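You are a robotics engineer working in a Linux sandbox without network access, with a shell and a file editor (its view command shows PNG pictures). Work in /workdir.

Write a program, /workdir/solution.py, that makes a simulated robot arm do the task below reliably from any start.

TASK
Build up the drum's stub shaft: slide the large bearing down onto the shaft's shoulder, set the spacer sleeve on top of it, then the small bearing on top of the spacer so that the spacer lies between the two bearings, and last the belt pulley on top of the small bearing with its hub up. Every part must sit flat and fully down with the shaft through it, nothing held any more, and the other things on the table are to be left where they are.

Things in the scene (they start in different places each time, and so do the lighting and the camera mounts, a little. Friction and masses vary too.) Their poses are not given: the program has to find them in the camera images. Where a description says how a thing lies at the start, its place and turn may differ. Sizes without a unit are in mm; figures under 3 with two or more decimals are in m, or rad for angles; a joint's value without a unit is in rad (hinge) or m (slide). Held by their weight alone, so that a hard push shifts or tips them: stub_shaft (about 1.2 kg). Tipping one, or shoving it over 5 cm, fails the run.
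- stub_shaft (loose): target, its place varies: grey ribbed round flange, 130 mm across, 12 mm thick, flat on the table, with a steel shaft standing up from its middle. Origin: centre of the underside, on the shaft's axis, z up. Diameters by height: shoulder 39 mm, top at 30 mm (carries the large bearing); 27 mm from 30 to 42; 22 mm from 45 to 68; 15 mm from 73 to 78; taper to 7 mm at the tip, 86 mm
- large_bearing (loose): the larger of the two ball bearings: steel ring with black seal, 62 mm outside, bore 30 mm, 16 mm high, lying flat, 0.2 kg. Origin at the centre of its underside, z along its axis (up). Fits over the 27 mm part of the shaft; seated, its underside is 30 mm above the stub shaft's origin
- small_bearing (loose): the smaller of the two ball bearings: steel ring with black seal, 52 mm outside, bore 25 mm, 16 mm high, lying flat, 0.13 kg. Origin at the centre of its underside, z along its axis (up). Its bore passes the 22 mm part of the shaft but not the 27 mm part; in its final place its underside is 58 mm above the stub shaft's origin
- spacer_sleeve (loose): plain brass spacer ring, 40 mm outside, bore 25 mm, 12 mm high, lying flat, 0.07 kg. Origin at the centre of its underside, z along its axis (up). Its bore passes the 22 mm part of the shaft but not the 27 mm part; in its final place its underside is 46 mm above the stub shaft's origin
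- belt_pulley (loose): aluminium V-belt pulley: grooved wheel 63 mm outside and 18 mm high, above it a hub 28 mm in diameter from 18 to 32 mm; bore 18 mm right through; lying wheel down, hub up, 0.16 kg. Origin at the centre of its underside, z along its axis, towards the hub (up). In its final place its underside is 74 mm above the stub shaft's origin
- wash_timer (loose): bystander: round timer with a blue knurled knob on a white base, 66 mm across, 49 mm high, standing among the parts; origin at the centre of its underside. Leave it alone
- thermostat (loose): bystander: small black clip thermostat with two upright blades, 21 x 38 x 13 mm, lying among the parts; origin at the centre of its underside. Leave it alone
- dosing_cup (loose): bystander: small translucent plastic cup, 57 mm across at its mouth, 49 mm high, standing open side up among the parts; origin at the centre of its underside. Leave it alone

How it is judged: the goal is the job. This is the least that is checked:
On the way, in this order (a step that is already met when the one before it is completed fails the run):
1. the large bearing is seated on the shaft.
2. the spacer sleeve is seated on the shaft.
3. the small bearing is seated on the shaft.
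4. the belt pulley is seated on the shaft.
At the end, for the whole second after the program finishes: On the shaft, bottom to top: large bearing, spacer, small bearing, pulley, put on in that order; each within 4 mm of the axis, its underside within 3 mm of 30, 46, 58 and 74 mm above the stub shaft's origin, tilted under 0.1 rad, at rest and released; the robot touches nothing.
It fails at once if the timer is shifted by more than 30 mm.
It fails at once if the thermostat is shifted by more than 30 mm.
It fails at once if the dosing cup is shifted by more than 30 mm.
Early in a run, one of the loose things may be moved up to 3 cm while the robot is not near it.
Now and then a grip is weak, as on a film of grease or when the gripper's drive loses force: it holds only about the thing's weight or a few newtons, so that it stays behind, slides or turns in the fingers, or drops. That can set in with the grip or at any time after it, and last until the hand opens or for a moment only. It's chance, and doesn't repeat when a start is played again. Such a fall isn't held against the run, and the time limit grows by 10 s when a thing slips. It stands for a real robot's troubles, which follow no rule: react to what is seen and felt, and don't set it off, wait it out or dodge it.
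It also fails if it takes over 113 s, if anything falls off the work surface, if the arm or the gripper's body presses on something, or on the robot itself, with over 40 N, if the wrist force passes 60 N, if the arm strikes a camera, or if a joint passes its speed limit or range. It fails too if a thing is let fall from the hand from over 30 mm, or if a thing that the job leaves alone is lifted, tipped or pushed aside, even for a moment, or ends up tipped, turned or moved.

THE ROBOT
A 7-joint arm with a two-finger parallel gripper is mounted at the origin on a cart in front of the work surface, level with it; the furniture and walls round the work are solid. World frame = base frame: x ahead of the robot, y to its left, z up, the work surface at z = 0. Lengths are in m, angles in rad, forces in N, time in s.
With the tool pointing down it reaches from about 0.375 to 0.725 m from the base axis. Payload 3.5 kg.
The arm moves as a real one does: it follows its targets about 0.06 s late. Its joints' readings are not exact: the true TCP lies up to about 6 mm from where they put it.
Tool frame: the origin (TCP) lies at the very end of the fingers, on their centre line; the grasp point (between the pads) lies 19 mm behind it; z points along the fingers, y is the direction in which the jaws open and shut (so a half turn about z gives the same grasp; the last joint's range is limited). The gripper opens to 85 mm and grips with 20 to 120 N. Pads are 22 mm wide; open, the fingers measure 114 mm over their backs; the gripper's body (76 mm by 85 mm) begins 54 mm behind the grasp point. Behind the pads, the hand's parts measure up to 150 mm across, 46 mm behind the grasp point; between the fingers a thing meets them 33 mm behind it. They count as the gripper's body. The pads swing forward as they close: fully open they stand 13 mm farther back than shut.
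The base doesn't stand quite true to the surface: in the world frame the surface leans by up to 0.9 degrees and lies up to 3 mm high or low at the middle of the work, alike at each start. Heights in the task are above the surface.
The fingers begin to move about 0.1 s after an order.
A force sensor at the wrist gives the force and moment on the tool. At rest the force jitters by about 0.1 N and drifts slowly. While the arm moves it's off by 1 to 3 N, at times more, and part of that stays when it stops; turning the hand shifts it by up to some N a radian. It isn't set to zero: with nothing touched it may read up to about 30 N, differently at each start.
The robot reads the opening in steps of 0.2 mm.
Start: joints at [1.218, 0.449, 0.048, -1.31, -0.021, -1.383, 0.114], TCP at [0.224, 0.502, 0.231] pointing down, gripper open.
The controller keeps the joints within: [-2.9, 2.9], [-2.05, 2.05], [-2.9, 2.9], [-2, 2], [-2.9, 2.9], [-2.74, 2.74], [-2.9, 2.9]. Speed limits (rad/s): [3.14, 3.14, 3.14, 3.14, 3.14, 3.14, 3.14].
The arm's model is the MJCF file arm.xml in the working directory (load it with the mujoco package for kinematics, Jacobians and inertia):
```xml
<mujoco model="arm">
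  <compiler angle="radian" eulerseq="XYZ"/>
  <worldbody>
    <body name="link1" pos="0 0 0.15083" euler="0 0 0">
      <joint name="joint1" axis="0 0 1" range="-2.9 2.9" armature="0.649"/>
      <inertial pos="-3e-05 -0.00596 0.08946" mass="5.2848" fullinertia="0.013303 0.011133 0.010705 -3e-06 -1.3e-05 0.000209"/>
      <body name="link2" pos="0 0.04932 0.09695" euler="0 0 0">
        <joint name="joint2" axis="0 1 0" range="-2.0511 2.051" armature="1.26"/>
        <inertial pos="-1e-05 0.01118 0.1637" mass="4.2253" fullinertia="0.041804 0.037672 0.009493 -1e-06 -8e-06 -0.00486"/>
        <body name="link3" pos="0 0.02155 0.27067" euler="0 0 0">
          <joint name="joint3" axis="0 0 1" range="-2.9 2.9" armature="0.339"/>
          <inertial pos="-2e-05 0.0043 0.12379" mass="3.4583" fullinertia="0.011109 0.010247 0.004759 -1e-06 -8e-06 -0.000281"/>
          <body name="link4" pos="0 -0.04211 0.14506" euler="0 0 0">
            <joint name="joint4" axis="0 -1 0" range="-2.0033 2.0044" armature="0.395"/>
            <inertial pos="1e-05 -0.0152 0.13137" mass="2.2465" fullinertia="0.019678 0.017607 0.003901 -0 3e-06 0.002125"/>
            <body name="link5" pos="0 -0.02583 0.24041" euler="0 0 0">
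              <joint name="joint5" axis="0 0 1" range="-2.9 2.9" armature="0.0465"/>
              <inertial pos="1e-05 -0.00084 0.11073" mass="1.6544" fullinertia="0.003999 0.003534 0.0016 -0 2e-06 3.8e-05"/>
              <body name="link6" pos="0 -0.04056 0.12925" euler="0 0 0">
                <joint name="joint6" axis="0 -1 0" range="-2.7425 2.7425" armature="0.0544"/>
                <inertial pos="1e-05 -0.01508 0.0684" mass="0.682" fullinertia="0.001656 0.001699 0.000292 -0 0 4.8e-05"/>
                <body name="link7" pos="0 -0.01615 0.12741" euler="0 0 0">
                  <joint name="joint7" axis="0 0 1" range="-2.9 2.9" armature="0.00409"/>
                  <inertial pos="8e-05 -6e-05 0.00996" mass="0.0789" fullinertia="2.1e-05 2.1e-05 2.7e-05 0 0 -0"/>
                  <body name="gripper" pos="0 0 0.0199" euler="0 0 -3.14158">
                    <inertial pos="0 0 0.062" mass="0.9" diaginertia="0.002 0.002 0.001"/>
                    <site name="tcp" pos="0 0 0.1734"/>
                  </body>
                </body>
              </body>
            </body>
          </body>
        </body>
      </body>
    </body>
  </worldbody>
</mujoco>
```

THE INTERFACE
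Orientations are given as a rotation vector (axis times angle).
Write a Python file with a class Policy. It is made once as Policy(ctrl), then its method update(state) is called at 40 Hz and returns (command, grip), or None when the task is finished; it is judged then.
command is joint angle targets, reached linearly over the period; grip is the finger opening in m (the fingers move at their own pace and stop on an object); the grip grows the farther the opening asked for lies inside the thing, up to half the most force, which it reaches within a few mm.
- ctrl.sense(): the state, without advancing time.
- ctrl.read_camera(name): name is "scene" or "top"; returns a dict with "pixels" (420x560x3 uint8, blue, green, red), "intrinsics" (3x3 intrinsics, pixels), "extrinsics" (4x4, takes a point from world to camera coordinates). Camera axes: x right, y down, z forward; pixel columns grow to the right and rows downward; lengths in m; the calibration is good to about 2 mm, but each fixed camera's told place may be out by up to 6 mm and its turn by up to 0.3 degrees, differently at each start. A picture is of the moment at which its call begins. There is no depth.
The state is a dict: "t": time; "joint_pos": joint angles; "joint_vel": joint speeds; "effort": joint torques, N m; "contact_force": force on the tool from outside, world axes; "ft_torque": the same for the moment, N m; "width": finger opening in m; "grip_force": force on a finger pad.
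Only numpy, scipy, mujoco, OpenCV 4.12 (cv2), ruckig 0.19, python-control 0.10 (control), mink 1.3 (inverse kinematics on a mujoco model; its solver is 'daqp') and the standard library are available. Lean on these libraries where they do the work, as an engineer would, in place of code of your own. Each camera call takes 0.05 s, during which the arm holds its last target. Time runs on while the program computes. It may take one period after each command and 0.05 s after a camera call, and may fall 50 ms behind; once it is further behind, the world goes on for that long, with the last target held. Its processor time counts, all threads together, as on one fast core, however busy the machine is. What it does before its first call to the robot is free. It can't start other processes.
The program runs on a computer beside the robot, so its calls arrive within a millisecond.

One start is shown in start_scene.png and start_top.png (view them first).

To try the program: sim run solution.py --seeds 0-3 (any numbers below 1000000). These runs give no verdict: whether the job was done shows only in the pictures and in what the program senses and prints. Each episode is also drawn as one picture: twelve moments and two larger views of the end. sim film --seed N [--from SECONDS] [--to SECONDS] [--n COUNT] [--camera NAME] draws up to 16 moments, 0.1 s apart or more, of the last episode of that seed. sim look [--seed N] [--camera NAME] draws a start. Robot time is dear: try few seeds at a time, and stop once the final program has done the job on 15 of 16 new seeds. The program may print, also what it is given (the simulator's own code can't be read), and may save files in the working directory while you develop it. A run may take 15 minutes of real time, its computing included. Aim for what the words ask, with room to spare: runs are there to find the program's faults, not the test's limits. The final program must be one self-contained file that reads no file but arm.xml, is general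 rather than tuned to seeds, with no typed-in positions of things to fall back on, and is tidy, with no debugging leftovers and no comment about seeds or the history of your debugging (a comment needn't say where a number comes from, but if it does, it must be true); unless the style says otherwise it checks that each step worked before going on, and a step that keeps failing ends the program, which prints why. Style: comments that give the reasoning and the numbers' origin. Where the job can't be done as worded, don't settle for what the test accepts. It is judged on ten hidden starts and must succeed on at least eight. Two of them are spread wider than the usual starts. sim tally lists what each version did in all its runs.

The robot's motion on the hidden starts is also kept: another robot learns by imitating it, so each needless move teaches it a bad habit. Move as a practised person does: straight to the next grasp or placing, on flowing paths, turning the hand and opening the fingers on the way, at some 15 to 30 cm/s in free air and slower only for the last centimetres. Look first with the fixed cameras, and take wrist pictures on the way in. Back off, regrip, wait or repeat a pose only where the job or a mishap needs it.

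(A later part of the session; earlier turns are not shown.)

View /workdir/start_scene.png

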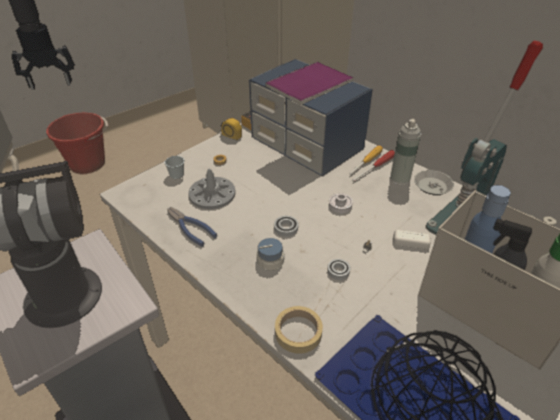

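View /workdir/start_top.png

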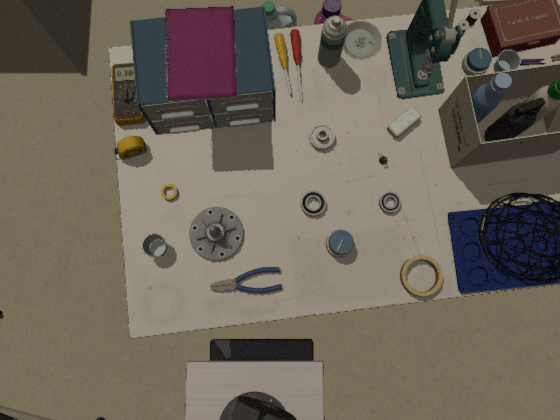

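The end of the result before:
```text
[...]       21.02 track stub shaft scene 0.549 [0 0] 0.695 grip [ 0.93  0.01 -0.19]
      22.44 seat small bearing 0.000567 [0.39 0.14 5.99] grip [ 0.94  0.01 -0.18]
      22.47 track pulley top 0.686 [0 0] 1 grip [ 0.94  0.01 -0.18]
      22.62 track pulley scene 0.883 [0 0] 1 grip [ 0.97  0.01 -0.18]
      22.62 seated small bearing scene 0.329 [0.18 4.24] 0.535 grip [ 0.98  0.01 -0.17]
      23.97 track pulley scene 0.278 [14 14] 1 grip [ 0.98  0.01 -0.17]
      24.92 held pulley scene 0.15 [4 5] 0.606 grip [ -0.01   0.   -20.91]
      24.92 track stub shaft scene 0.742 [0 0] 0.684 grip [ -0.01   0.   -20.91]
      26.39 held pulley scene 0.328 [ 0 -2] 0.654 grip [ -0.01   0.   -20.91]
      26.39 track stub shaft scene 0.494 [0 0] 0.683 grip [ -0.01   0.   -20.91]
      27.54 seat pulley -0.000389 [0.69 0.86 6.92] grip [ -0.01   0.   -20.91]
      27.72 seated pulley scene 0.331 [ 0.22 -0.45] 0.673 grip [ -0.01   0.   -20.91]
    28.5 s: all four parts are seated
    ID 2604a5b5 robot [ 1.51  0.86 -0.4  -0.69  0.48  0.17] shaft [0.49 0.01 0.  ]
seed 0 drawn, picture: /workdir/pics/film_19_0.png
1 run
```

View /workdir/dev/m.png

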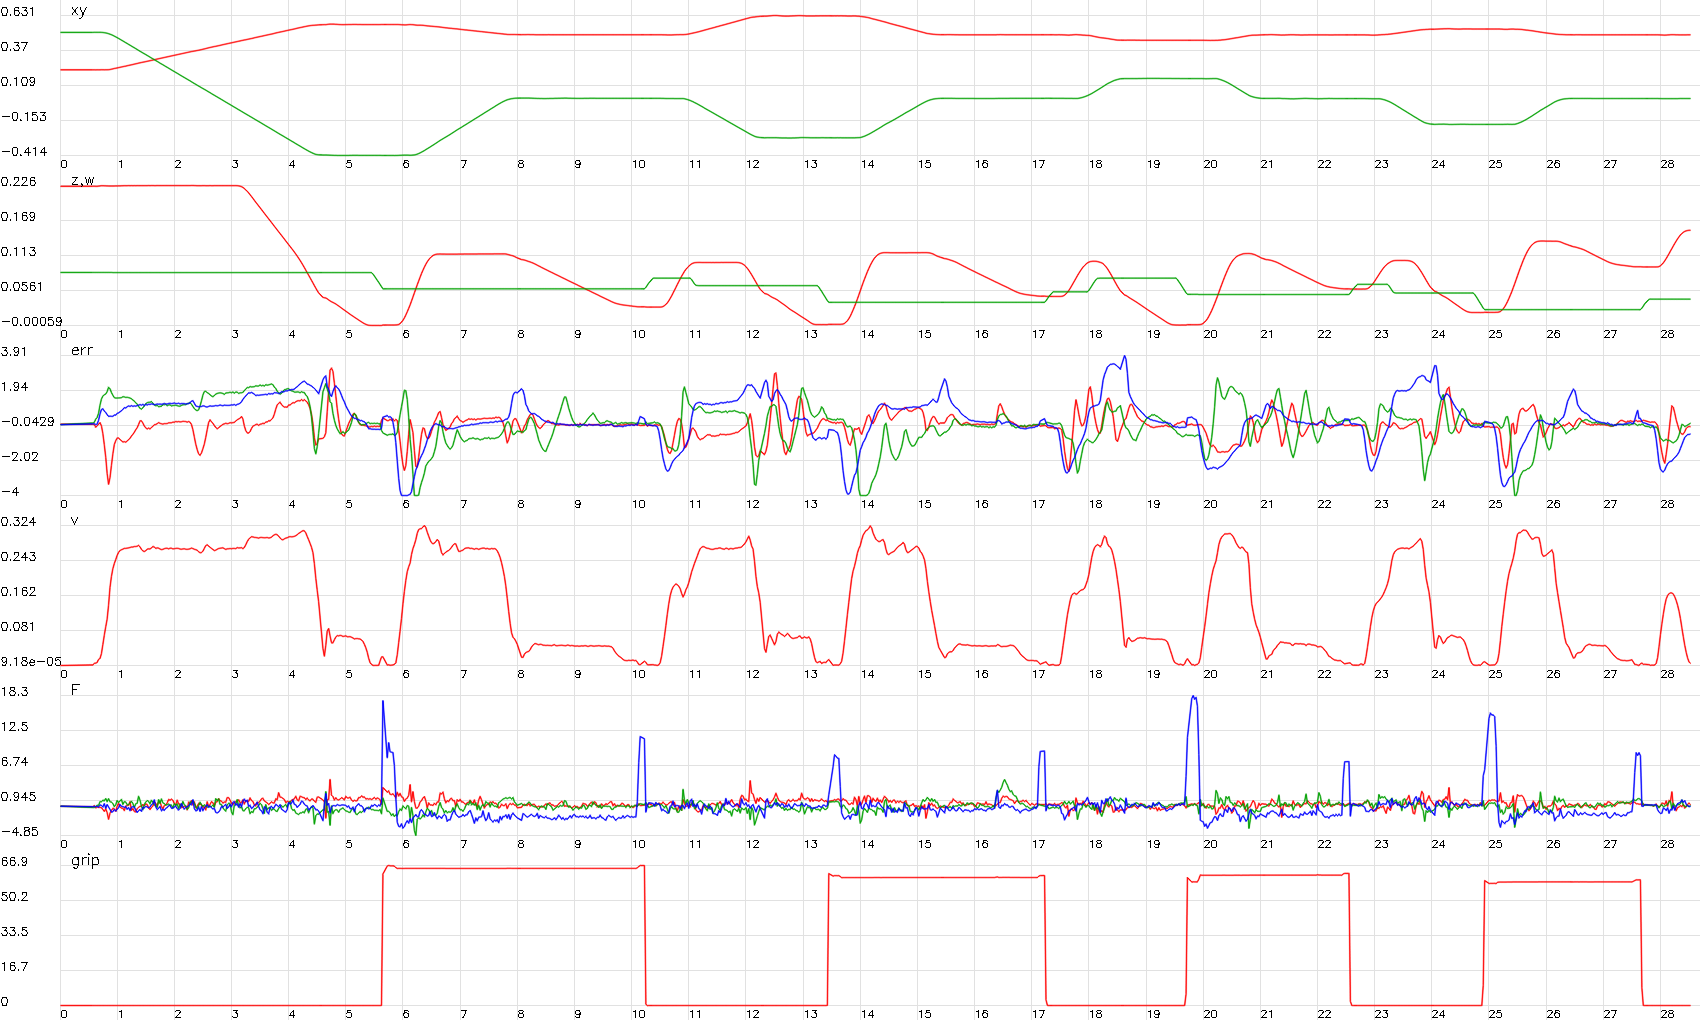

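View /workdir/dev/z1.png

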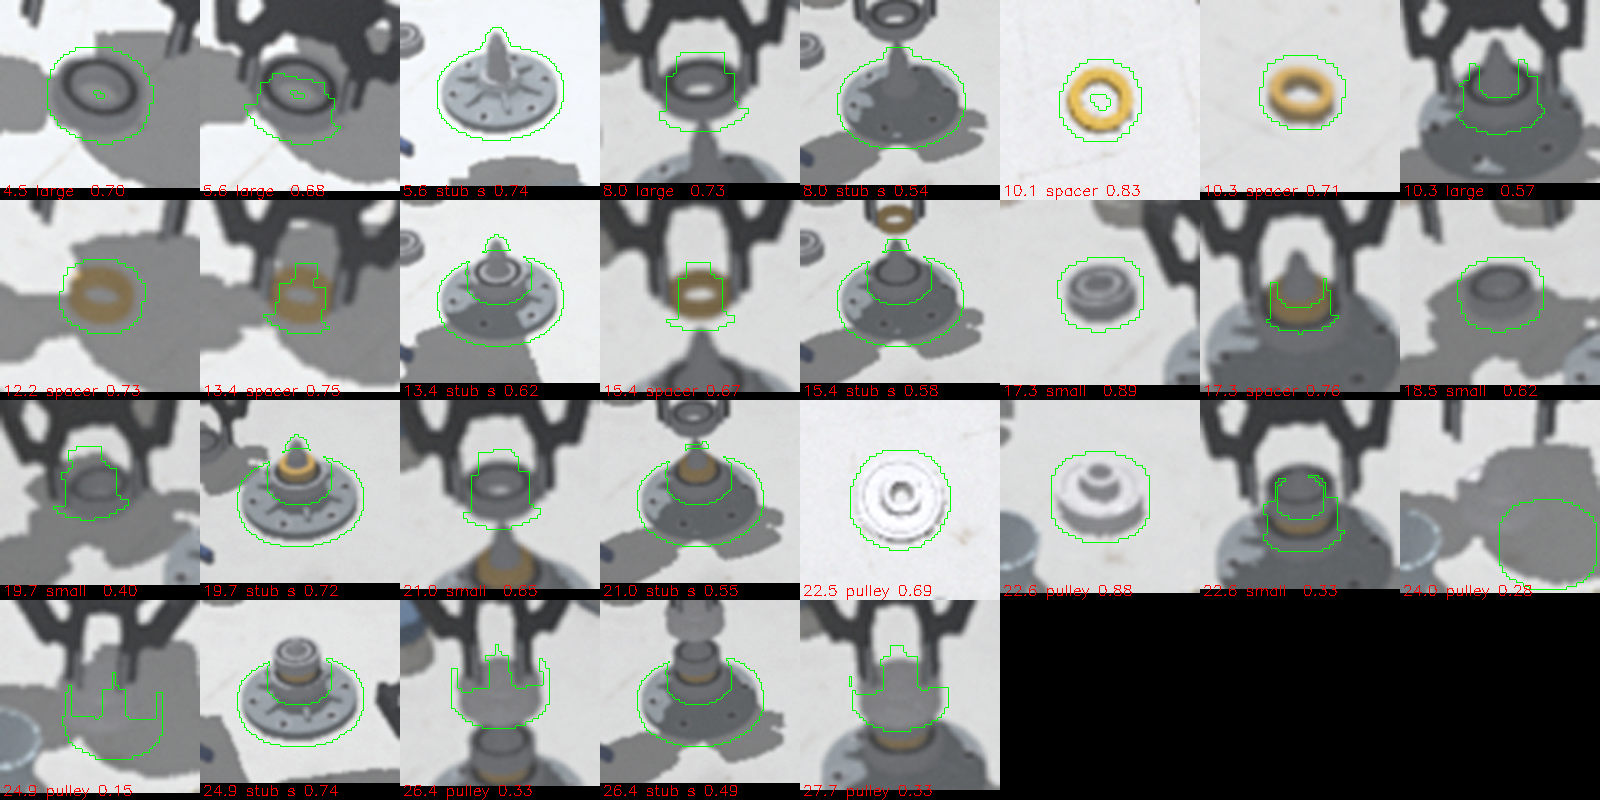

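View /workdir/pics/film_19_0.png

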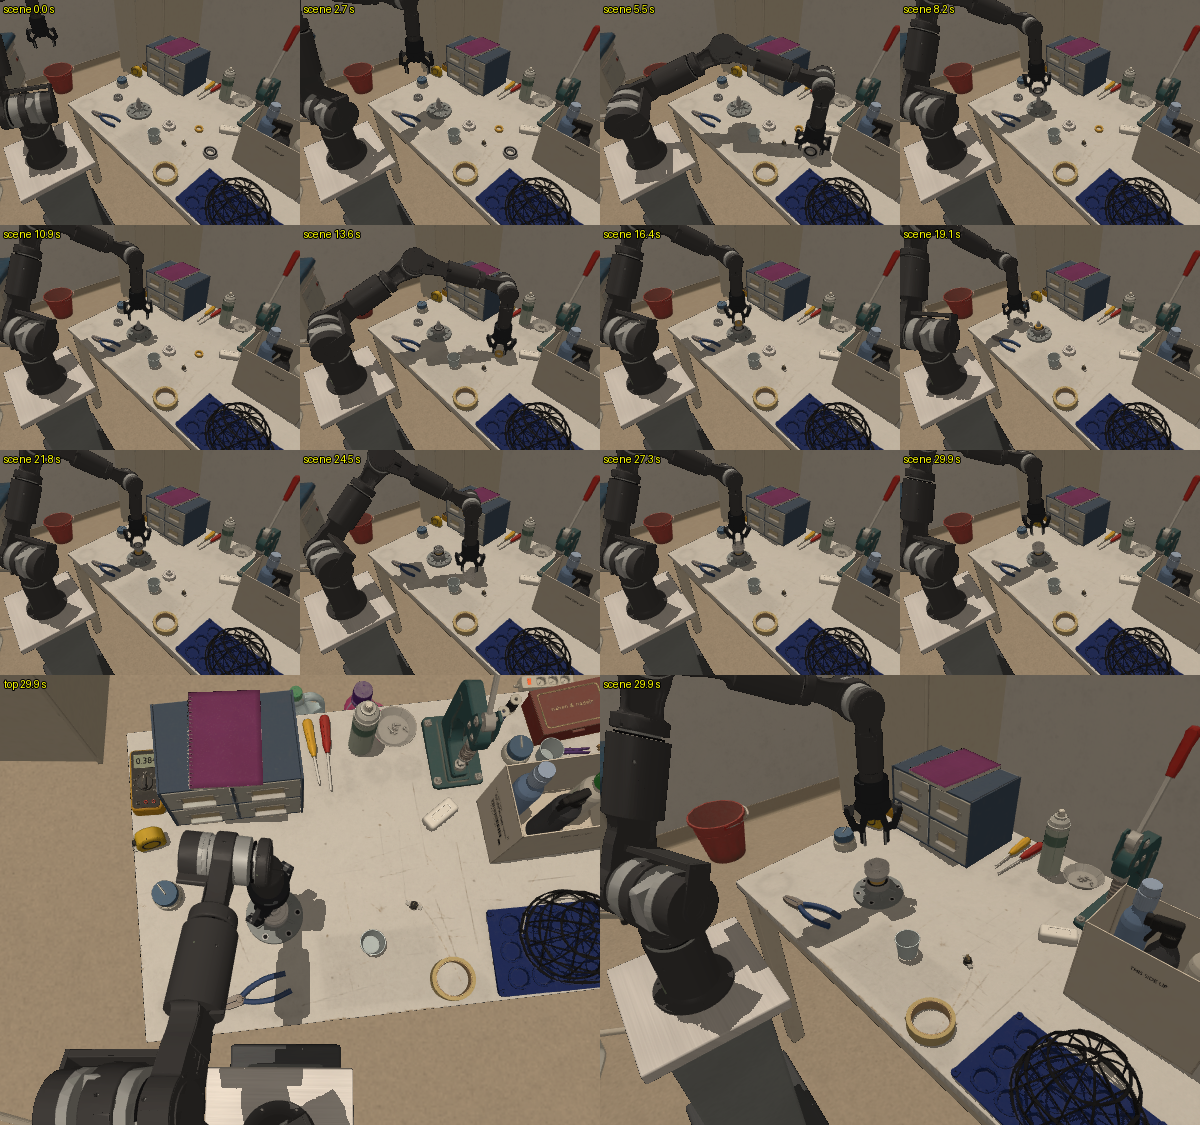

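```bash
cd /workdir; python - <<'E'
s=open('solution.py').read()
def rep(a,b):
    global s
    assert s.count(a)==1,(s.count(a),a)
    s=s.replace(a,b)
rep("import approx_fprime, brentq","import approx_fprime, brentq, minimize")
rep('''FLAT_SURFACES =''','''# In the hand's shadow all metal is one grey, seen against the lit table.
SHADED_TONE = {**dict.fromkeys(TONE, 0.5), "table": 1.0, "seal": 0.3}
FLAT_SURFACES =''')
rep('''    def search(self, reach):
        """Best normalised correlation within reach pixels: (score, shift)."""
''','''    def scores(self, reach, tone=TONE):
        """Normalised correlation with the picture for each shift up to reach pixels."""
        if self.in_view < 0.3:
            return np.zeros((2 * reach + 1,) * 2, np.float32)
''')
rep("[TONE[surface] for","[tone[surface] for")
rep('''        scores = match / np.sqrt((squares - total ** 2 / mask.sum() + 0.15 * energy) * energy)
        _, score, _, best = cv2.minMaxLoc(scores)
''','''        return match / np.sqrt((squares - total ** 2 / mask.sum() + 0.15 * energy) * energy + 1e-9)

    def search(self, reach, tone=TONE):
        """The best score, and the shift that gives it."""
        _, score, _, best = cv2.minMaxLoc(self.scores(reach, tone))
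''')
rep('''    def observe(self, predict, measured, deviation):
''','''    def observe(self, predict, measured, deviation):
        """Takes a measurement in, unless it is over four deviations from what was expected."""
''')
rep('''        gain = np.linalg.solve(spread, slope @ self.cov).T
        self.mean += gain @ (measured - predict(self.mean))
        self.cov -= gain @ spread @ gain.T
''','''        surprise = measured - predict(self.mean)
        if surprise @ np.linalg.solve(spread, surprise) > 4 ** 2:
            return False
        gain = np.linalg.solve(spread, slope @ self.cov).T
        self.mean += gain @ surprise
        self.cov -= gain @ spread @ gain.T
        return True
''')
rep('''        self.observe(lambda state: project(self.camera(picture, state), state[self.PLACE[thing]]), pixel, deviation)''',
'''        return self.observe(lambda state: project(self.camera(picture, state), state[self.PLACE[thing]]),
                            pixel, deviation)''')
rep('''        self.observe(lambda state: project(self.camera(picture, state), self.held_place(picture, state)),
                     pixel, deviation)''','''        return self.observe(lambda state: project(self.camera(picture, state), self.held_place(picture, state)),
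                            pixel, deviation)''')
a=s.index("# --------------------------------------------------------------------------------------- the job")
s=s[:a]+'''# --------------------------------------------------------------------------------------- the job
# Correlation scores. In trial pictures, things in the light scored 0.5 to 0.9 (the ribbed flange
# less from above) and clutter mostly under 0.45.
SEEN, SURE = 0.45, 0.58
OVER_CLUTTER = 0.055    # the tallest bystander is 49 mm high
OVER_SHAFT = SHAFT.height + 0.005
CARRY_HEIGHT = 0.115    # of a held part's underside: room to swing down onto the shaft
MOST_LEAN = 0.8         # beyond this the hand's body would meet the table before the pads a part
TRIES = 6


class Policy:
    """The steps are generators: each yield lets one control period pass."""

    def __init__(self, ctrl):
        self.ctrl = ctrl
        self.arm = Arm()
        self.belief = Belief()
        self.clutter = self.scene_eye = None
        self.table_colour = {}
        self.stack = []         # the parts seated so far
        self.lean = np.zeros(2)  # of the part to be picked; not zero only after a fall
        self.holding = False
        self.steps = self.job()

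    def update(self, state):
        self.arm.read(state)
        try:
            next(self.steps)
        except StopIteration:
            return None
        except Failure as why:
            print(f"Stopped at {self.arm.time:.1f} s: {why}")
            return None
        return self.arm.command()

    def job(self):
        self.survey()
        for part in PARTS:
            yield from self.install(part)
            self.stack.append(part)
        # The fingertips end 3 cm above the pulley's hub.
        away = self.arm.add(Stroke(UP * max(0.135 - self.arm.goal[2], 0), FREE_SPEED))
        while self.arm.clock < away.end + LAG:
            yield
        print(f"Done at {self.arm.time:.1f} s: all four parts are seated")

    def install(self, part):
        home = self.belief.place(part)
        trouble = None
        for _ in range(TRIES):
            try:
                if trouble and (yield from self.recover(part, trouble, home)):
                    return
                yield from self.pick(part)
                if not self.lean.any():
                    home = self.belief.place(part)
                yield from self.carry(part)
                yield from self.slide_down(part)
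                return
            except Mishap as mishap:
                print(f"{self.arm.time:.1f} s, {part.name}: {mishap}")
                trouble = mishap
        raise Failure(f"the {part.name} was not seated in {TRIES} tries; last, {trouble}")

    # ---- looking

    def picture(self, name):
        self.arm.read(self.ctrl.sense())
        picture = Picture(name, self.ctrl.read_camera(name), self.arm, self.table_colour.get(name))
        self.table_colour[name] = picture.table_colour
        return picture

    def drawing(self, thing, picture, place, hidden_by=(), lean=(0, 0)):
        return Drawing(thing, picture, self.belief.camera(picture), place,
                       [*picture.robot, *hidden_by], attitude(0, *lean))

    def candidates(self, thing, picture):
        """The three likeliest places of a thing lying flat within reach. Its look changes with
        the angle of view, so it is drawn anew for each 13 cm tile."""
        camera, found = self.belief.camera(picture), []
        for x, y in product(np.arange(0.18, 0.75, 0.13), np.arange(-0.52, 0.55, 0.13)):
            if REACH[0] - 0.08 < np.hypot(x, y) < REACH[1] + 0.06:
                drawing = Drawing(thing, picture, camera, np.array([x, y, 0]))
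                score, shift = drawing.search(31)
                place = back_project(camera, drawing.origin + shift, 0)
                if REACH[0] - 0.03 < np.linalg.norm(place) < REACH[1] + 0.03:
                    found.append((score, place))
        best = []
        for _, place in sorted(found, key=lambda item: -item[0]):
            if all(np.linalg.norm(place - other) > 0.02 for other in best):
                best.append(place)
        return best[:3]

    def survey(self):
        """Finds the five things. Seeing them in both pictures also squares the cameras."""
        pictures = [self.picture("top"), self.picture("scene")]
        sightings = {}
        for thing in THINGS:
            options = []
            for place in self.candidates(thing, pictures[0]):
                drawings = [self.drawing(thing, picture, place) for picture in pictures]
                # The cameras may disagree by some 2 cm, or 7 pixels.
                views = [(d, *d.search(reach)) for d, reach in zip(drawings, (2, 7))]
                options.append((np.mean([score for _, score, _ in views]), place, views))
            score, place, sightings[thing] = max(options, key=lambda option: option[0])
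            self.note("survey", thing, np.array([o[0] for o in options]), place)
            if score < 0.35:
                raise Failure(f"the {thing.name} is not to be seen within reach")
            self.belief.lay(thing, place)
        for thing, views in sightings.items():
            for drawing, score, shift in views:
                if score > SEEN or drawing.picture.name == "top":
                    self.belief.see(thing, drawing.picture, drawing.refine(shift), 0.15)
        self.scene_eye = pictures[1].eye
        self.clutter = Clutter(pictures, self.belief)

    def stack_outline(self):
        place = self.belief.place(SHAFT)
        return [cylinder(place, part.radius, part.seat, part.seat + part.height) for part in self.stack]

    def track(self, thing, picture, hidden_by=()):
        """Looks for a thing within 4 cm of its place and takes that in. False if it isn't seen."""
        place = self.belief.place(thing)
        drawing = self.drawing(thing, picture, place, [*hidden_by, *self.stack_outline()])
        score, shift = drawing.search(18)
        self.note("track", thing, picture, score, shift, drawing.in_view)
        if score < SEEN:
            return False
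        pixel = drawing.refine(shift)
        if self.belief.see(thing, picture, pixel, 0.3):
            return True
        # It seems to have been moved. That takes a clear sight, or none left of it where it was.
        if score < SURE and drawing.search(1)[0] > score / 2:
            return False
        self.note("MOVED", thing, back_project(self.belief.camera(picture), pixel, place[2]) * 1e3 - place * 1e3)
        self.belief.lay(thing, back_project(self.belief.camera(picture), pixel, place[2]))
        return self.belief.see(thing, picture, pixel, 0.3)

    def see_held(self, part, picture, deviation):
        """Measures the part's place in the hand. In deep shade it may not show; the place then
        stays as reckoned at the grasp, and the force does the rest."""
        belief = self.belief
        drawing = self.drawing(part, picture, belief.held_place(picture), lean=lean_of(picture.hand[:, 2]))
        score, shift = max((drawing.search(5, tone) for tone in (TONE, SHADED_TONE)), key=lambda found: found[0])
        self.note("held", part, picture, score, drawing.refine(shift) - drawing.origin if score > SEEN else shift, drawing.in_view)
        if score < SEEN:
            return
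        pixel = drawing.refine(shift)
        if not belief.see_held(picture, pixel, deviation) and score > SURE:
            # It has slid in the fingers, which its weight makes likeliest downwards.
            self.note("SLID", part)
            belief.loosen(belief.GRIP, (0.002, 0, 0.006))
            belief.see_held(picture, pixel, deviation)

    def sighting(self, part, pictures, place, lean=(0, 0), reach=1):
        """Mean score of a part in this pose over the pictures that the arm leaves open."""
        shaft = self.belief.place(SHAFT)
        top = max(place[2] + part.height, 0.03) if np.linalg.norm((place - shaft)[:2]) < 0.02 else 0.03
        pin = [cylinder(shaft, 0.010, top, SHAFT.height - 0.005)] if top < SHAFT.height - 0.005 else []
        drawings = [self.drawing(part, picture, place, pin, lean) for picture in pictures]
        return np.mean([d.search(reach)[0] for d in drawings if d.in_view > 0.5] or [0.0])

    def find_flat(self, part, pictures):
        """(score, place) of the best sight of a part flat on the table, apart from the others."""
        others = [self.belief.place(thing) for thing in PARTS[len(self.stack) + 1:]]
        places = [place for picture in pictures for place in self.candidates(part, picture)
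                  if all(np.linalg.norm(place - other) > 0.03 for other in others)]
        return max(((self.sighting(part, pictures, place), place) for place in places), key=lambda found: found[0])

    def find_leaning(self, part, pictures, near):
        """(score, place, lean) of a part that fell on something, within 12 cm of near. For each
        lean, the top view's best match gives a ray, and the side view a height along it."""
        cameras = [self.belief.camera(picture) for picture in pictures]
        leans = [(0.0, 0.0)] + [angle * CIRCLE[k, :2] for angle, step in ((0.25, 5), (0.5, 4), (0.75, 3))
                                for k in range(0, len(CIRCLE), step)]
        guesses = []
        for lean in leans:
            top, side = (Drawing(part, picture, camera, np.r_[near[:2], 0.02], turn=attitude(0, *lean))
                         for picture, camera in zip(pictures, cameras))
            score, shift = top.search(50)
            ray = np.array([back_project(cameras[0], top.origin + shift, z) for z in np.arange(0, 0.095, 0.002)])
            columns, rows = np.clip(np.int32(np.round(project(cameras[1], ray) - side.origin)) + 90, 0, 180).T
            along = cv2.dilate(side.scores(90), disc(1))[rows, columns]
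            guesses.append((score + along.max(), np.r_[ray[along.argmax()], lean]))
        guesses.sort(key=lambda guess: -guess[0])
        steps = np.vstack([np.zeros(5), np.diag([0.002, 0.002, 0.003, 0.12, 0.12])])
        best = min((minimize(lambda pose: -self.sighting(part, pictures, pose[:3], pose[3:], 0), guess,
                             method="Nelder-Mead", options=dict(initial_simplex=guess + steps, maxfev=90))
                    for _, guess in guesses[:3]), key=lambda result: result.fun)
        return -best.fun, best.x[:3], best.x[3:]

    def note(self, *a):
        pass

    # ---- moving

    def wait(self, seconds):
        for _ in range(round(seconds / DT)):
            yield

    def follow(self, until, holding=None, limit=25.0):
        """Runs the strokes up to a time, watching the grip and the wrist force. The default limit
        lies above the 10 to 20 N with which closing pads press a part onto the table."""
        arm = self.arm
        while arm.clock < until:
            yield
            if holding:
                self.check_grip(holding)
            arm.tare()
            if np.linalg.norm(arm.load) > limit:
                arm.halt()
                arm.base[:3] = arm.tcp
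                raise Mishap("the hand met something")

    def brake(self):
        while self.arm.strokes and self.arm.pace > 0.1:
            self.arm.pace -= 0.1
            yield
        self.arm.halt()

    def check_grip(self, part):
        # The opening asked for lies 8 mm inside the part, so the width shows a loss at once.
        if self.arm.width < part.grip_width - 0.004:
            self.holding = False
            raise Slip(self.arm.tcp + self.arm.hand @ self.belief.grip)

    def best_yaw(self, place, width, leave_out):
        """Jaws across the scene camera's line of sight, so that it sees a part between them and
        measures best the very direction the jaws shift it in; turned from there for room."""
        sight = np.arctan2(*(place - self.scene_eye)[1::-1])
        others = [cylinder(self.belief.place(part), part.radius, 0, part.height)
                  for part in PARTS[len(self.stack):] if part is not leave_out]
        if leave_out is not SHAFT:
            shaft = self.belief.place(SHAFT)
            others += [cylinder(shaft, SHAFT.radius, 0, 0.012), cylinder(shaft, 0.02, 0, SHAFT.height),
                       *self.stack_outline()]
        turns = np.radians(np.arange(-90, 91, 7.5))
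        costs = [self.clutter.crowding(np.r_[place, sight + turn], width, np.vstack(others)) + 4 * turn ** 2
                 for turn in turns]
        return sight + turns[np.argmin(costs)]

    def crossing(self, start, end, z):
        """The level stroke between two poses, bowed only as much as tall things or the arm's
        inner reach ask for."""
        change = np.r_[end[:2] - start[:2], 0, end[3:6] - start[3:6], SWIVEL - start[6]]
        if np.linalg.norm(change[:2]) < 0.08:
            return Stroke(change, FREE_SPEED)
        options = []
        for bow in (0, 0.02, -0.02, 0.04, -0.04, 0.07, -0.07, 0.1, -0.1):
            stroke = Stroke(change, FREE_SPEED, bow)
            poses = [np.r_[start[:2], z, start[3:]] + stroke.at_share(s) for s in np.linspace(0.06, 0.94, 12)]
            radii = np.array([np.hypot(*pose[:2]) for pose in poses])
            cost = sum(self.clutter.crowding(pose, 0.085) for pose in poses) \\
                + 2000 * (np.maximum(REACH[0] - radii, 0) + np.maximum(radii - REACH[1], 0)).sum()
            options.append((cost + 150 * abs(bow), stroke))
            if cost == 0:
                break
        return min(options, key=lambda option: option[0])[1]

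    def gates(self, place, lowest):
        """Pairs (TCP height, distance): below that height the hand may stray only that far from
        place. One is for the bystanders, one for the shaft. lowest: what hangs below the TCP."""
        room = np.linalg.norm((self.belief.place(SHAFT) - place[:3])[:2]) - 0.085
        return (OVER_CLUTTER + lowest, 0.006), (OVER_SHAFT + lowest, max(room, 0.003))

    def rise_and_cross(self, end, top, lowest):
        """Lifts the TCP to top, and sets off for above end as early as the gates allow."""
        arm, start = self.arm, self.arm.goal
        rise = arm.add(Stroke(UP * max(top - start[2], 0), FREE_SPEED))
        cross = self.crossing(start, end, top)
        return arm.add(cross, rise.start + max(rise.time_at(height - start[2]) - cross.time_at(distance)
                                               for height, distance in self.gates(start, lowest)))

    def travel(self, end, lowest, opening=None):
        """Up, over and down to a pose; hands back control a little before arriving."""
        arm = self.arm
        if np.linalg.norm(end[:2] - arm.goal[:2]) < 0.006 and np.abs(end[3:6] - arm.goal[3:6]).max() < 0.1:
            yield from self.follow(arm.add(Stroke(end - arm.goal[:6], FREE_SPEED)).end - 0.22)
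            return
        top = max(OVER_SHAFT + lowest + 0.015, end[2])
        cross = self.rise_and_cross(end, top, lowest)
        if arm.goal[2] > top + 0.02:  # from high up, come down along the way
            glide = Stroke(UP * (top - arm.goal[2]), np.clip(0.15 / cross.duration, 0.04, FREE_SPEED))
            arm.add(glide, cross.end - 0.2 - glide.duration)
        top = arm.goal[2]
        down = Stroke(UP * (end[2] - top), FREE_SPEED)
        arm.add(down, cross.start + max(cross.time_at(cross.length - distance) - down.time_at(top - height)
                                        for height, distance in self.gates(end, lowest)))
        yield from self.follow(cross.start + cross.time_at(0.01))
        if opening:
            arm.opening = opening
        yield from self.follow(max(stroke.end for stroke in arm.strokes) - 0.22 if arm.strokes else 0)

    # ---- the steps

    def grasp_pose(self, part, width):
        axis = attitude(0, *self.lean)[:, 2]
        place = self.belief.place(part) + axis * (part.grip_height - pad_setback(part.grip_width))
        yaw = self.best_yaw(place, width, part)
        if np.linalg.norm(self.lean) > 0.12:  # jaws level, or the lower finger would meet the table
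            yaw += (np.arctan2(axis[1], axis[0]) - yaw + np.pi / 2) % np.pi - np.pi / 2
        return np.r_[place, yaw, self.lean]

    def pick(self, part):
        arm, belief = self.arm, self.belief
        width = part.approach_width
        pose = self.grasp_pose(part, width)
        # The fast move ends with the fingertips 3 cm above the part; the slow one overlaps its end.
        stand_off = part.height + 0.03 - pad_setback(width) - part.grip_height + pad_setback(part.grip_width)
        above = pose + np.r_[attitude(0, *self.lean)[:, 2] * stand_off, 0, 0, 0]
        if arm.goal[2] < above[2] and np.linalg.norm(above[:2] - arm.goal[:2]) < 0.006:
            above[2] = max(arm.goal[2], pose[2])  # already astride it, after a slip
        lowest = 0.05 * np.linalg.norm(self.lean) - pad_setback(min(width, arm.opening))
        yield from self.travel(above, lowest, width)

        if belief.place(part)[2] < 0.003 and not self.lean.any():  # it may have been moved since
            self.track(part, self.picture("scene"))
        if np.linalg.norm(belief.place(part)[:2] - pose[:2]) > 0.006 and not self.lean.any():
            pose = self.grasp_pose(part, width)
            yield from self.follow(arm.add(Stroke(np.r_[pose[:2] - arm.goal[:2], 0, pose[3] - arm.goal[3]], 0.15)).end - 0.3)
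        elif not self.lean.any():
            pose[:2] = belief.place(part)[:2]
        last = arm.add(Stroke(pose[:3] - arm.goal[:3], NEAR_SPEED))
        yield from self.follow(last.end - 0.08, limit=8.0)

        arm.opening = part.grip_width - 0.008
        deadline = arm.time + 0.9
        while arm.grip_force < 25 or arm.width > part.grip_width + 0.002:
            yield
            if arm.time > deadline or arm.width < part.grip_width - 0.004:
                raise Mishap("the fingers got no firm grip")
        self.holding = True
        picture = self.picture("scene")
        belief.take(part, picture.tcp, picture.hand)
        self.see_held(part, picture, 0.4)
        self.track(SHAFT, picture)

    def over_shaft(self, yaw):
        return (self.belief.place(SHAFT) - attitude(yaw) @ self.belief.grip)[:2]

    def carry(self, part):
        """Brings the part over the shaft's tip, already sinking, and lines the two up by sight."""
        arm, belief = self.arm, self.belief
        hang = -belief.grip[2]
        if self.lean.any():  # it may lie under the stack's edge, so draw it out the way the hand came
            yield from self.follow(arm.add(Stroke(arm.hand[:, 2] * 0.03, 0.15)).end - 0.25, part)
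        self.lean = np.zeros(2)
        yaw = self.best_yaw(belief.place(SHAFT) + UP * (part.seat + hang), part.release_width, SHAFT)
        cross = self.rise_and_cross(np.r_[self.over_shaft(yaw), 0, yaw, 0, 0], CARRY_HEIGHT + hang, hang)
        dip = Stroke(UP * (SHAFT.height + 0.015 + hang - arm.goal[2]), 0.05)
        arm.add(dip, cross.end + 0.1 - dip.duration)
        yield from self.follow(cross.end - 0.05, part)

        picture = self.picture("scene")
        belief.loosen(belief.GRIP, (0.001, 0.001, 0.0005))  # the arm's error differs from place to place
        self.see_held(part, picture, 0.25)
        self.track(SHAFT, picture, [cylinder(belief.held_place(picture), part.radius, 0, part.height)])
        shift = arm.add(Stroke(self.over_shaft(yaw) - arm.goal[:2], 0.15))
        if shift.length > 0.004:
            yield from self.follow(shift.end - 0.1, part)

    def slide_down(self, part):
        """Lowers the part, giving way to the tapers, until the seat is felt; then lets go."""
        arm = self.arm
        seat = part.seat - self.belief.grip[2]
        speed, lowest, progress_time = 0.0, np.inf, arm.time
        while True:
            yield
            self.check_grip(part)
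            left = arm.tcp[2] - seat
            if part.seat + left > SHAFT.height + 0.003:
                arm.tare()
            push, sideways = arm.load[2], np.linalg.norm(arm.load[:2])
            felt = push > 3.5 and abs(left) < 0.002
            if left < lowest - 0.001:
                lowest, progress_time = left, arm.time
            if felt or left < -0.002 or arm.time > progress_time + 1.0:
                break
            # Yield at 2.5 mm/s a newton, past the sensor's error while moving.
            if sideways > 1.2:
                arm.base[:2] += arm.load[:2] / sideways * min(0.0025 * (sideways - 1.2), 0.015) * DT
            # The arm is 7 to 25 N/mm stiff (measured), so the seat is met at 12 mm/s, and on any
            # touch the target is drawn back to just below where the hand is.
            cruise = np.clip(5 * (arm.target[2] - seat), 0.012, 0.045)
            speed = min(speed + 0.25 * DT, cruise * np.clip(1.25 - push / 8, -0.3, 1))
            arm.base[2] -= speed * DT
            if push > 4.0:
                arm.base[2] += max(arm.tcp[2] - 0.0015 - arm.target[2], 0)
        arm.base[2] += max(arm.tcp[2] - 0.0004 - arm.target[2], 0)
        self.note("seat", part, left, arm.load)
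        # Stopped short but well over the tip, it has probably slid or turned in the fingers and
        # will settle by itself; a fall of 20 mm is well under the 30 allowed.
        if left > min(0.020, SHAFT.height - part.seat - 0.005):
            raise Mishap(f"it stuck {left / MM:.0f} mm above its seat")
        yield from self.release(part)
        if not felt:
            raise Mishap("its seat was not felt where it should be")

    def release(self, part):
        """Opens the fingers, and meanwhile looks whether the next part is still in its place."""
        arm = self.arm
        arm.opening, self.holding = part.release_width, False
        self.belief.loosen(self.belief.PLACE[SHAFT], (0.0007, 0.0007, 0))  # seating may nudge it
        yield
        for following in PARTS[len(self.stack) + 1:][:1]:
            for name in ("top", "scene"):
                self.track(following, self.picture(name))
        deadline = arm.time + 1.0
        while arm.width < part.grip_width + 0.004:
            yield
            if arm.time > deadline:
                raise Failure("the fingers don't open")

    # ---- after a mishap

    def recover(self, part, trouble, home):
        """Empties the hand and finds the part again. True if it turns out to be seated."""
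        arm, belief = self.arm, self.belief
        yield from self.brake()
        if self.holding:
            yield from self.set_down(part, home)
        near_shaft = np.linalg.norm((arm.tcp - belief.place(SHAFT))[:2]) < 0.02
        arm.opening = part.release_width if near_shaft else part.approach_width
        self.lean = np.zeros(2)
        if isinstance(trouble, Slip) and np.linalg.norm(trouble.place - home) < 0.025:
            belief.restart(belief.PLACE[part], np.r_[trouble.place[:2], home[2]], (0.002, 0.002, 0.0004))
            yield from self.wait(0.25)
            return False  # it stayed behind, right under the hand
        near = arm.tcp
        yield from self.wait(0.3)  # the part comes to rest and the fingers open
        # If the part can't be made out from here, the arm or its shadow is in the way.
        for swing in (0, 0.55, -0.55):
            if swing:
                bearing = np.clip(np.arctan2(near[1], near[0]) + swing, -0.6, 1.15)
                aside = np.r_[0.48 * np.cos(bearing), 0.48 * np.sin(bearing), 0.2, arm.goal[3], 0, 0]
                yield from self.travel(aside, 0.03)
                yield from self.wait(0.3)
            pictures = [self.picture("top"), self.picture("scene")]
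            self.track(SHAFT, pictures[1])
            seated = self.sighting(part, pictures[1:], belief.place(SHAFT) + UP * part.seat)
            flat, place = self.find_flat(part, pictures)
            self.note("find", part, seated, flat, place)
            if max(seated, flat) < SURE + 0.1 and swing:
                leaning, *pose = self.find_leaning(part, pictures, near)
                self.note("leaning", part, leaning, pose[0] * 1e3, pose[1])
                if leaning > max(seated + 0.08, flat + 0.08, SEEN):
                    place, self.lean = pose
                    if np.linalg.norm(self.lean) > MOST_LEAN:
                        raise Failure(f"the {part.name} fell on its side")
                    belief.restart(belief.PLACE[part], place, (0.002,) * 3)
                    return False
            if max(seated, flat) > (SEEN if swing else SURE):
                if seated > flat:
                    return True
                belief.lay(part, place)
                for picture in pictures:
                    self.track(part, picture)
                return False
        raise Failure(f"the {part.name} can't be found, or lies so that it can't be picked up")

    def set_down(self, part, home):
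        """Takes a part that won't go on back to its place, to be grasped afresh."""
        arm = self.arm
        hang = -self.belief.grip[2]
        yaw = self.best_yaw(home, part.approach_width, part)
        # It may hang askew, as much as its radius lower than it should.
        yield from self.travel(np.r_[home[:2], hang + part.radius + 0.01, yaw, 0, 0], hang + 0.02)
        yield from self.wait(0.2)
        while arm.load[2] < 4.0 and arm.tcp[2] > hang - 0.001:
            arm.base[2] -= np.clip(3 * (arm.target[2] - hang), 0.012, 0.03) * DT
            yield
        arm.base[2] = arm.tcp[2]
        arm.opening, self.holding = part.approach_width, False
        yield from self.wait(0.3)
'''
rep('''class Failure(Exception):''','''class Slip(Mishap):
    def __init__(self, place):
        super().__init__("it slipped out of the fingers")
        self.place = place  # where the part would be, were it still held


class Failure(Exception):''')
rep('''    brass: bool = False
''','''    brass: bool = False

    @property
    def approach_width(self):
        """12 mm to spare on each side, for the cameras' error."""
        return min(self.grip_width + 0.024, 0.085)

    @property
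    def release_width(self):
        return self.grip_width + 0.014
''')
rep('''        costs = [self.clutter.crowding(np.r_[place, sight + turn], width, np.vstack(others)) + 4 * turn ** 2
                 for turn in turns]''','''        costs = [self.clutter.crowding(np.r_[place, sight + turn], width, others) + 4 * turn ** 2 for turn in turns]''')
rep("also=np.zeros((0, 3))","also=()")
rep("< 0.1], also])","< 0.1], *also])")
open('solution.py','w').write(s)
E
sed -i 's/def search(s,reach):/def search(s,reach,tone=TONE):/; s/r=super().search(reach)/r=super().search(reach,tone)/; s/if reach<30 and/if 1<reach<30 and tone is TONE and/' dev/wrap.txt
bash dev/go.sh 1-3
```

```text
seed 1: ran (28.29 s, 0.47 s of it while the program computed)
  peaks (forces smoothed over 0.04 s; joint_speed as a share of its limit): {'wrist_N': 17.82, 'joint_speed': 0.45}
  printed:
      0.05 survey stub shaft [0.6  0.17 0.17] [0.45 0.15 0.  ] grip [0. 0. 0.]
      0.05 survey large bearing [0.84 0.3  0.34] [ 0.51 -0.24  0.  ] grip [0. 0. 0.]
      0.05 survey spacer [0.8  0.37 0.28] [ 0.44 -0.1   0.  ] grip [0. 0. 0.]
      0.05 survey small bearing [0.8  0.29 0.3 ] [0.44 0.28 0.  ] grip [0. 0. 0.]
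      0.05 survey pulley [0.77 0.43 0.26] [ 0.57 -0.1   0.  ] grip [0. 0. 0.]
      3.84 track large bearing scene 0.835 [0 0] 1 grip [0. 0. 0.]
      4.92 held large bearing scene 0.677 [-2.64 -0.88] 0.618 grip [-1.34  0.   -0.31]
      4.92 track stub shaft scene 0.732 [0 0] 1 grip [-0.51  0.03 -0.02]
      7.09 held large bearing scene 0.736 [0.11 0.68] 0.756 grip [-0.52  0.03 -0.02]
      7.09 track stub shaft scene 0.729 [0 0] 0.977 grip [-0.6   0.04 -0.48]
      9.14 seat large bearing -0.000283 [-0.09  0.28  6.92] grip [-0.62  0.04 -0.49]
      9.17 track spacer top 0.867 [0 0] 1 grip [-0.62  0.04 -0.49]
      9.22 track spacer scene 0.779 [0 0] 1 grip [-0.6   0.04 -0.49]
      10.92 track spacer scene 0.778 [0 0] 1 grip [-0.6   0.04 -0.49]
      11.99 held spacer scene 0.788 [ 0.09 -0.37] 0.529 grip [-0.17  0.   -1.76]
      11.99 track stub shaft scene 0.697 [0 0] 0.652 grip [-0.37 -0.01 -1.57]
      13.67 held spacer scene 0.738 [-0.16  0.19] 0.609 grip [-0.37 -0.01 -1.57]
      13.67 track stub shaft scene 0.768 [0 0] 0.707 grip [-0.35  0.22 -1.71]
      15.32 seat spacer 0.000425 [-0.08  0.42  6.39] grip [-0.35  0.22 -1.72]
      15.34 track small bearing top 0 [-18 -18] 0 grip [-0.35  0.22 -1.72]
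      15.39 track small bearing scene 0.541 [0 0] 0.785 grip [-0.35  0.22 -1.72]
      16.62 track small bearing scene 0.741 [0 0] 1 grip [-0.38  0.21 -1.7 ]
      17.72 held small bearing scene 0.716 [-0.52 -0.43] 0.473 grip [ 0.29  0.   -0.52]
      17.72 track stub shaft scene 0.765 [0 0] 0.708 grip [-1.33  0.04 -0.3 ]
      18.97 held small bearing scene 0.666 [ 0.08 -0.36] 0.707 grip [-1.33  0.04 -0.3 ]
      18.97 track stub shaft scene 0.777 [0 0] 0.698 grip [-1.04 -0.18  0.01]
      20.37 seat small bearing 0.000256 [-0.37  0.62  5.32] grip [-1.04 -0.18  0.01]
      20.39 track pulley top 0.764 [0 0] 1 grip [-1.04 -0.18  0.01]
      20.44 track pulley scene 0.827 [0 0] 1 grip [-1.04 -0.18  0.01]
      22.07 track pulley scene 0.604 [0 0] 1 grip [-1.03 -0.18  0.02]
      23.19 held pulley scene 0.526 [ 0.25 -0.71] 0.619 grip [ -0.56   0.   -20.7 ]
      23.19 track stub shaft scene 0.601 [0 0] 0.68 grip [ -0.15  -0.03 -20.34]
      24.94 held pulley scene 0.403 [-1 -1] 0.646 grip [ -0.15  -0.03 -20.34]
      24.94 track stub shaft scene 0.802 [0 0] 0.679 grip [ -0.15  -0.03 -20.34]
      25.99 seat pulley 0.000198 [0.11 0.4  7.14] grip [ -0.15  -0.03 -20.34]
    Done at 26.9 s: all four parts are seated
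    ID 9380c41f robot [ 0.77  0.12  0.88 -1.37  2.64 -2.22] shaft [0.46 0.14 0.  ]
seed 2: ran (28.73 s, 0.46 s of it while the program computed)
  peaks (forces smoothed over 0.04 s; joint_speed as a share of its limit): {'wrist_N': 18.82, 'joint_speed': 0.24}
  printed:
      0.05 survey stub shaft [0.55 0.14 0.2 ] [0.54 0.   0.  ] grip [0. 0. 0.]
      0.05 survey large bearing [0.82 0.36 0.32] [ 0.56 -0.35  0.  ] grip [0. 0. 0.]
      0.05 survey spacer [0.81 0.25 0.24] [ 0.48 -0.26  0.  ] grip [0. 0. 0.]
      0.05 survey small bearing [0.76 0.3  0.26] [ 0.57 -0.14  0.  ] grip [0. 0. 0.]
      0.05 survey pulley [0.73 0.33 0.4 ] [0.53 0.27 0.  ] grip [0. 0. 0.]
      4.26 track large bearing scene 0.821 [0 0] 1 grip [0. 0. 0.]
      5.33 held large bearing scene 0.733 [-2.3  -0.06] 0.577 grip [-0.06  0.   -0.21]
      5.33 track stub shaft scene 0.728 [0 0] 1 grip [ 0.12  0.03 -0.4 ]
      7.38 held large bearing scene 0.813 [0.02 0.03] 0.765 grip [ 0.07  0.03 -0.41]
      7.38 track stub shaft scene 0.618 [0 0] 0.977 grip [ 0.02  0.02 -0.43]
      9.51 seat large bearing -0.000539 [-0.39 -0.17  5.64] grip [-0.07  0.02 -0.44]
      9.53 track spacer top 0.826 [-11  -4] 1 grip [-0.07  0.02 -0.44]
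      9.53 MOVED spacer [ 9.41 27.12  0.  ] grip [-0.07  0.02 -0.44]
      9.58 track spacer scene 0.807 [ 0 -1] 1 grip [-0.07  0.02 -0.44]
      11.26 track spacer scene 0.793 [0 0] 1 grip [-0.04  0.02 -0.44]
      12.33 held spacer scene 0.787 [0.96 0.51] 0.547 grip [ 0.1   0.   -1.85]
      12.33 track stub shaft scene 0.748 [0 0] 0.617 grip [-1.47 -0.13 -2.07]
      13.98 held spacer scene 0.751 [-0.48 -0.65] 0.621 grip [-1.44 -0.13 -2.06]
      13.98 track stub shaft scene 0.652 [0 0] 0.707 grip [-0.85  0.46 -1.55]
      15.66 seat spacer 0.000324 [-0.12  2.37  6.35] grip [-0.86  0.46 -1.55]
      15.68 track small bearing top 0.868 [0 0] 1 grip [-0.86  0.46 -1.55]
      15.73 track small bearing scene 0.656 [0 0] 1 grip [-0.87  0.46 -1.56]
      17.01 track small bearing scene 0.733 [0 0] 1 grip [-0.7   0.47 -1.54]
      18.11 held small bearing scene 0.474 [-0.36  0.03] 0.566 grip [-0.4   0.   -0.69]
      18.11 track stub shaft scene 0.718 [0 0] 0.603 grip [-1.64  0.03 -0.72]
      19.41 held small bearing scene 0.637 [ 0.04 -0.22] 0.715 grip [-1.64  0.03 -0.72]
      19.41 track stub shaft scene 0.643 [0 0] 0.691 grip [-1.5  -0.03 -0.53]
      20.83 seat small bearing 9.67e-05 [0.15 0.63 5.38] grip [-1.5  -0.03 -0.53]
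      20.86 track pulley top 0 [-18 -18] 0 grip [-1.5  -0.03 -0.53]
      20.91 track pulley scene 0.82 [0 0] 1 grip [-1.5  -0.03 -0.53]
      22.48 track pulley scene 0.795 [0 0] 1 grip [-1.5  -0.03 -0.52]
      23.61 held pulley scene 0.399 [0 1] 0.628 grip [  0.27   0.   -20.9 ]
      23.61 track stub shaft scene 0.676 [0 0] 0.679 grip [  0.27   0.   -20.9 ]
      25.33 held pulley scene 0.357 [ 0 -1] 0.653 grip [  0.27   0.   -20.89]
      25.33 track stub shaft scene 0.645 [0 0] 0.681 grip [  0.27   0.   -20.89]
      26.43 seat pulley -0.000556 [-0.51 -0.96  5.61] grip [  0.27   0.   -20.89]
    Done at 27.3 s: all four parts are seated
    ID 87fd16df robot [ 0.41 -0.13  0.54 -1.18  2.5   0.82] shaft [ 0.54 -0.    0.  ]
seed 3: ran (28.39 s, 0.47 s of it while the program computed)
  peaks (forces smoothed over 0.04 s; joint_speed as a share of its limit): {'wrist_N': 15.09, 'joint_speed': 0.26}
  printed:
      0.05 survey stub shaft [0.63 0.14 0.15] [ 0.54 -0.06  0.  ] grip [0. 0. 0.]
      0.05 survey large bearing [0.89 0.3  0.27] [ 0.44 -0.25  0.  ] grip [0. 0. 0.]
      0.05 survey spacer [0.77 0.26 0.35] [ 0.6  -0.19  0.  ] grip [0. 0. 0.]
      0.05 survey small bearing [0.83 0.28 0.4 ] [ 0.48 -0.36  0.  ] grip [0. 0. 0.]
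      0.05 survey pulley [0.79 0.47 0.31] [ 0.34 -0.27  0.  ] grip [0. 0. 0.]
      3.77 track large bearing scene 0.782 [0 0] 1 grip [0. 0. 0.]
      4.84 held large bearing scene 0.711 [-0.47  0.08] 0.578 grip [-1.09  0.   -0.19]
      4.84 track stub shaft scene 0 [-18 -18] 0.243 grip [-1.13  0.01 -0.25]
      6.39 held large bearing scene 0.809 [-0.73  0.93] 0.77 grip [-1.13  0.01 -0.25]
      6.39 track stub shaft scene 0.578 [0 0] 0.97 grip [-0.63  0.65 -0.89]
      8.47 seat large bearing -0.000685 [-0.35  0.03  6.02] grip [-0.63  0.66 -0.89]
      8.49 track spacer top 0.822 [0 0] 1 grip [-0.63  0.66 -0.89]
      8.54 track spacer scene 0.725 [0 0] 1 grip [-0.64  0.66 -0.9 ]
      9.84 track spacer scene 0.796 [0 0] 1 grip [-0.65  0.66 -0.9 ]
      10.92 held spacer scene 0.818 [-0.34 -0.16] 0.568 grip [-0.04  0.   -1.82]
      10.92 track stub shaft scene 0.571 [0 0] 0.71 grip [-0.68  0.04 -1.76]
      12.19 held spacer scene 0.741 [-0.3   0.36] 0.623 grip [-0.64  0.04 -1.74]
      12.19 track stub shaft scene 0.633 [0 0] 0.702 grip [-0.62  0.41 -2.05]
      13.89 seat spacer -0.000296 [-0.22  0.37  6.7 ] grip [-0.63  0.41 -2.05]
      13.92 track small bearing top 0.91 [0 0] 1 grip [-0.63  0.41 -2.05]
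      13.97 track small bearing scene 0.9 [0 0] 1 grip [-0.62  0.41 -2.05]
      15.84 track small bearing scene 0.723 [0 0] 1 grip [-0.61  0.42 -2.04]
      16.94 held small bearing scene 0.656 [0.2  0.32] 0.516 grip [-0.14  0.   -0.58]
      16.94 track stub shaft scene 0.788 [0 0] 0.707 grip [ 0.19 -0.03 -0.71]
      18.84 held small bearing scene 0.738 [-0.14  0.48] 0.692 grip [ 0.19 -0.03 -0.71]
      18.84 track stub shaft scene 0.67 [0 0] 0.688 grip [ 0.09  0.13 -1.07]
      20.34 seat small bearing -0.000933 [-0.46  0.38  6.35] grip [ 0.09  0.13 -1.07]
      20.37 track pulley top 0.748 [0 0] 1 grip [ 0.09  0.13 -1.07]
      20.42 track pulley scene 0.868 [0 0] 1 grip [ 0.12  0.13 -1.07]
      22.09 track pulley scene 0.459 [0 0] 1 grip [ 0.14  0.13 -1.07]
      23.22 held pulley scene 0.365 [0 0] 0.546 grip [ -0.22   0.   -20.57]
      23.22 track stub shaft scene 0 [-18 -18] 0.264 grip [ -0.22   0.   -20.57]
      25.04 held pulley scene 0.413 [ 0 -1] 0.631 grip [ -0.22   0.   -20.57]
      25.04 track stub shaft scene 0.66 [0 0] 0.683 grip [ -0.22   0.   -20.57]
      26.09 seat pulley 0.000138 [-0.38 -0.06  5.09] grip [ -0.22   0.   -20.57]
    Done at 27.0 s: all four parts are seated
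    ID ef147a67 robot [-0.25 -0.63  1.59 -0.89  0.43 -2.96] shaft [ 0.54 -0.06  0.  ]
seed 1 drawn, picture: /workdir/pics/film_22_1.png
seed 2 drawn, picture: /workdir/pics/film_22_2.png
seed 3 drawn, picture: /workdir/pics/film_22_3.png
3 run
```

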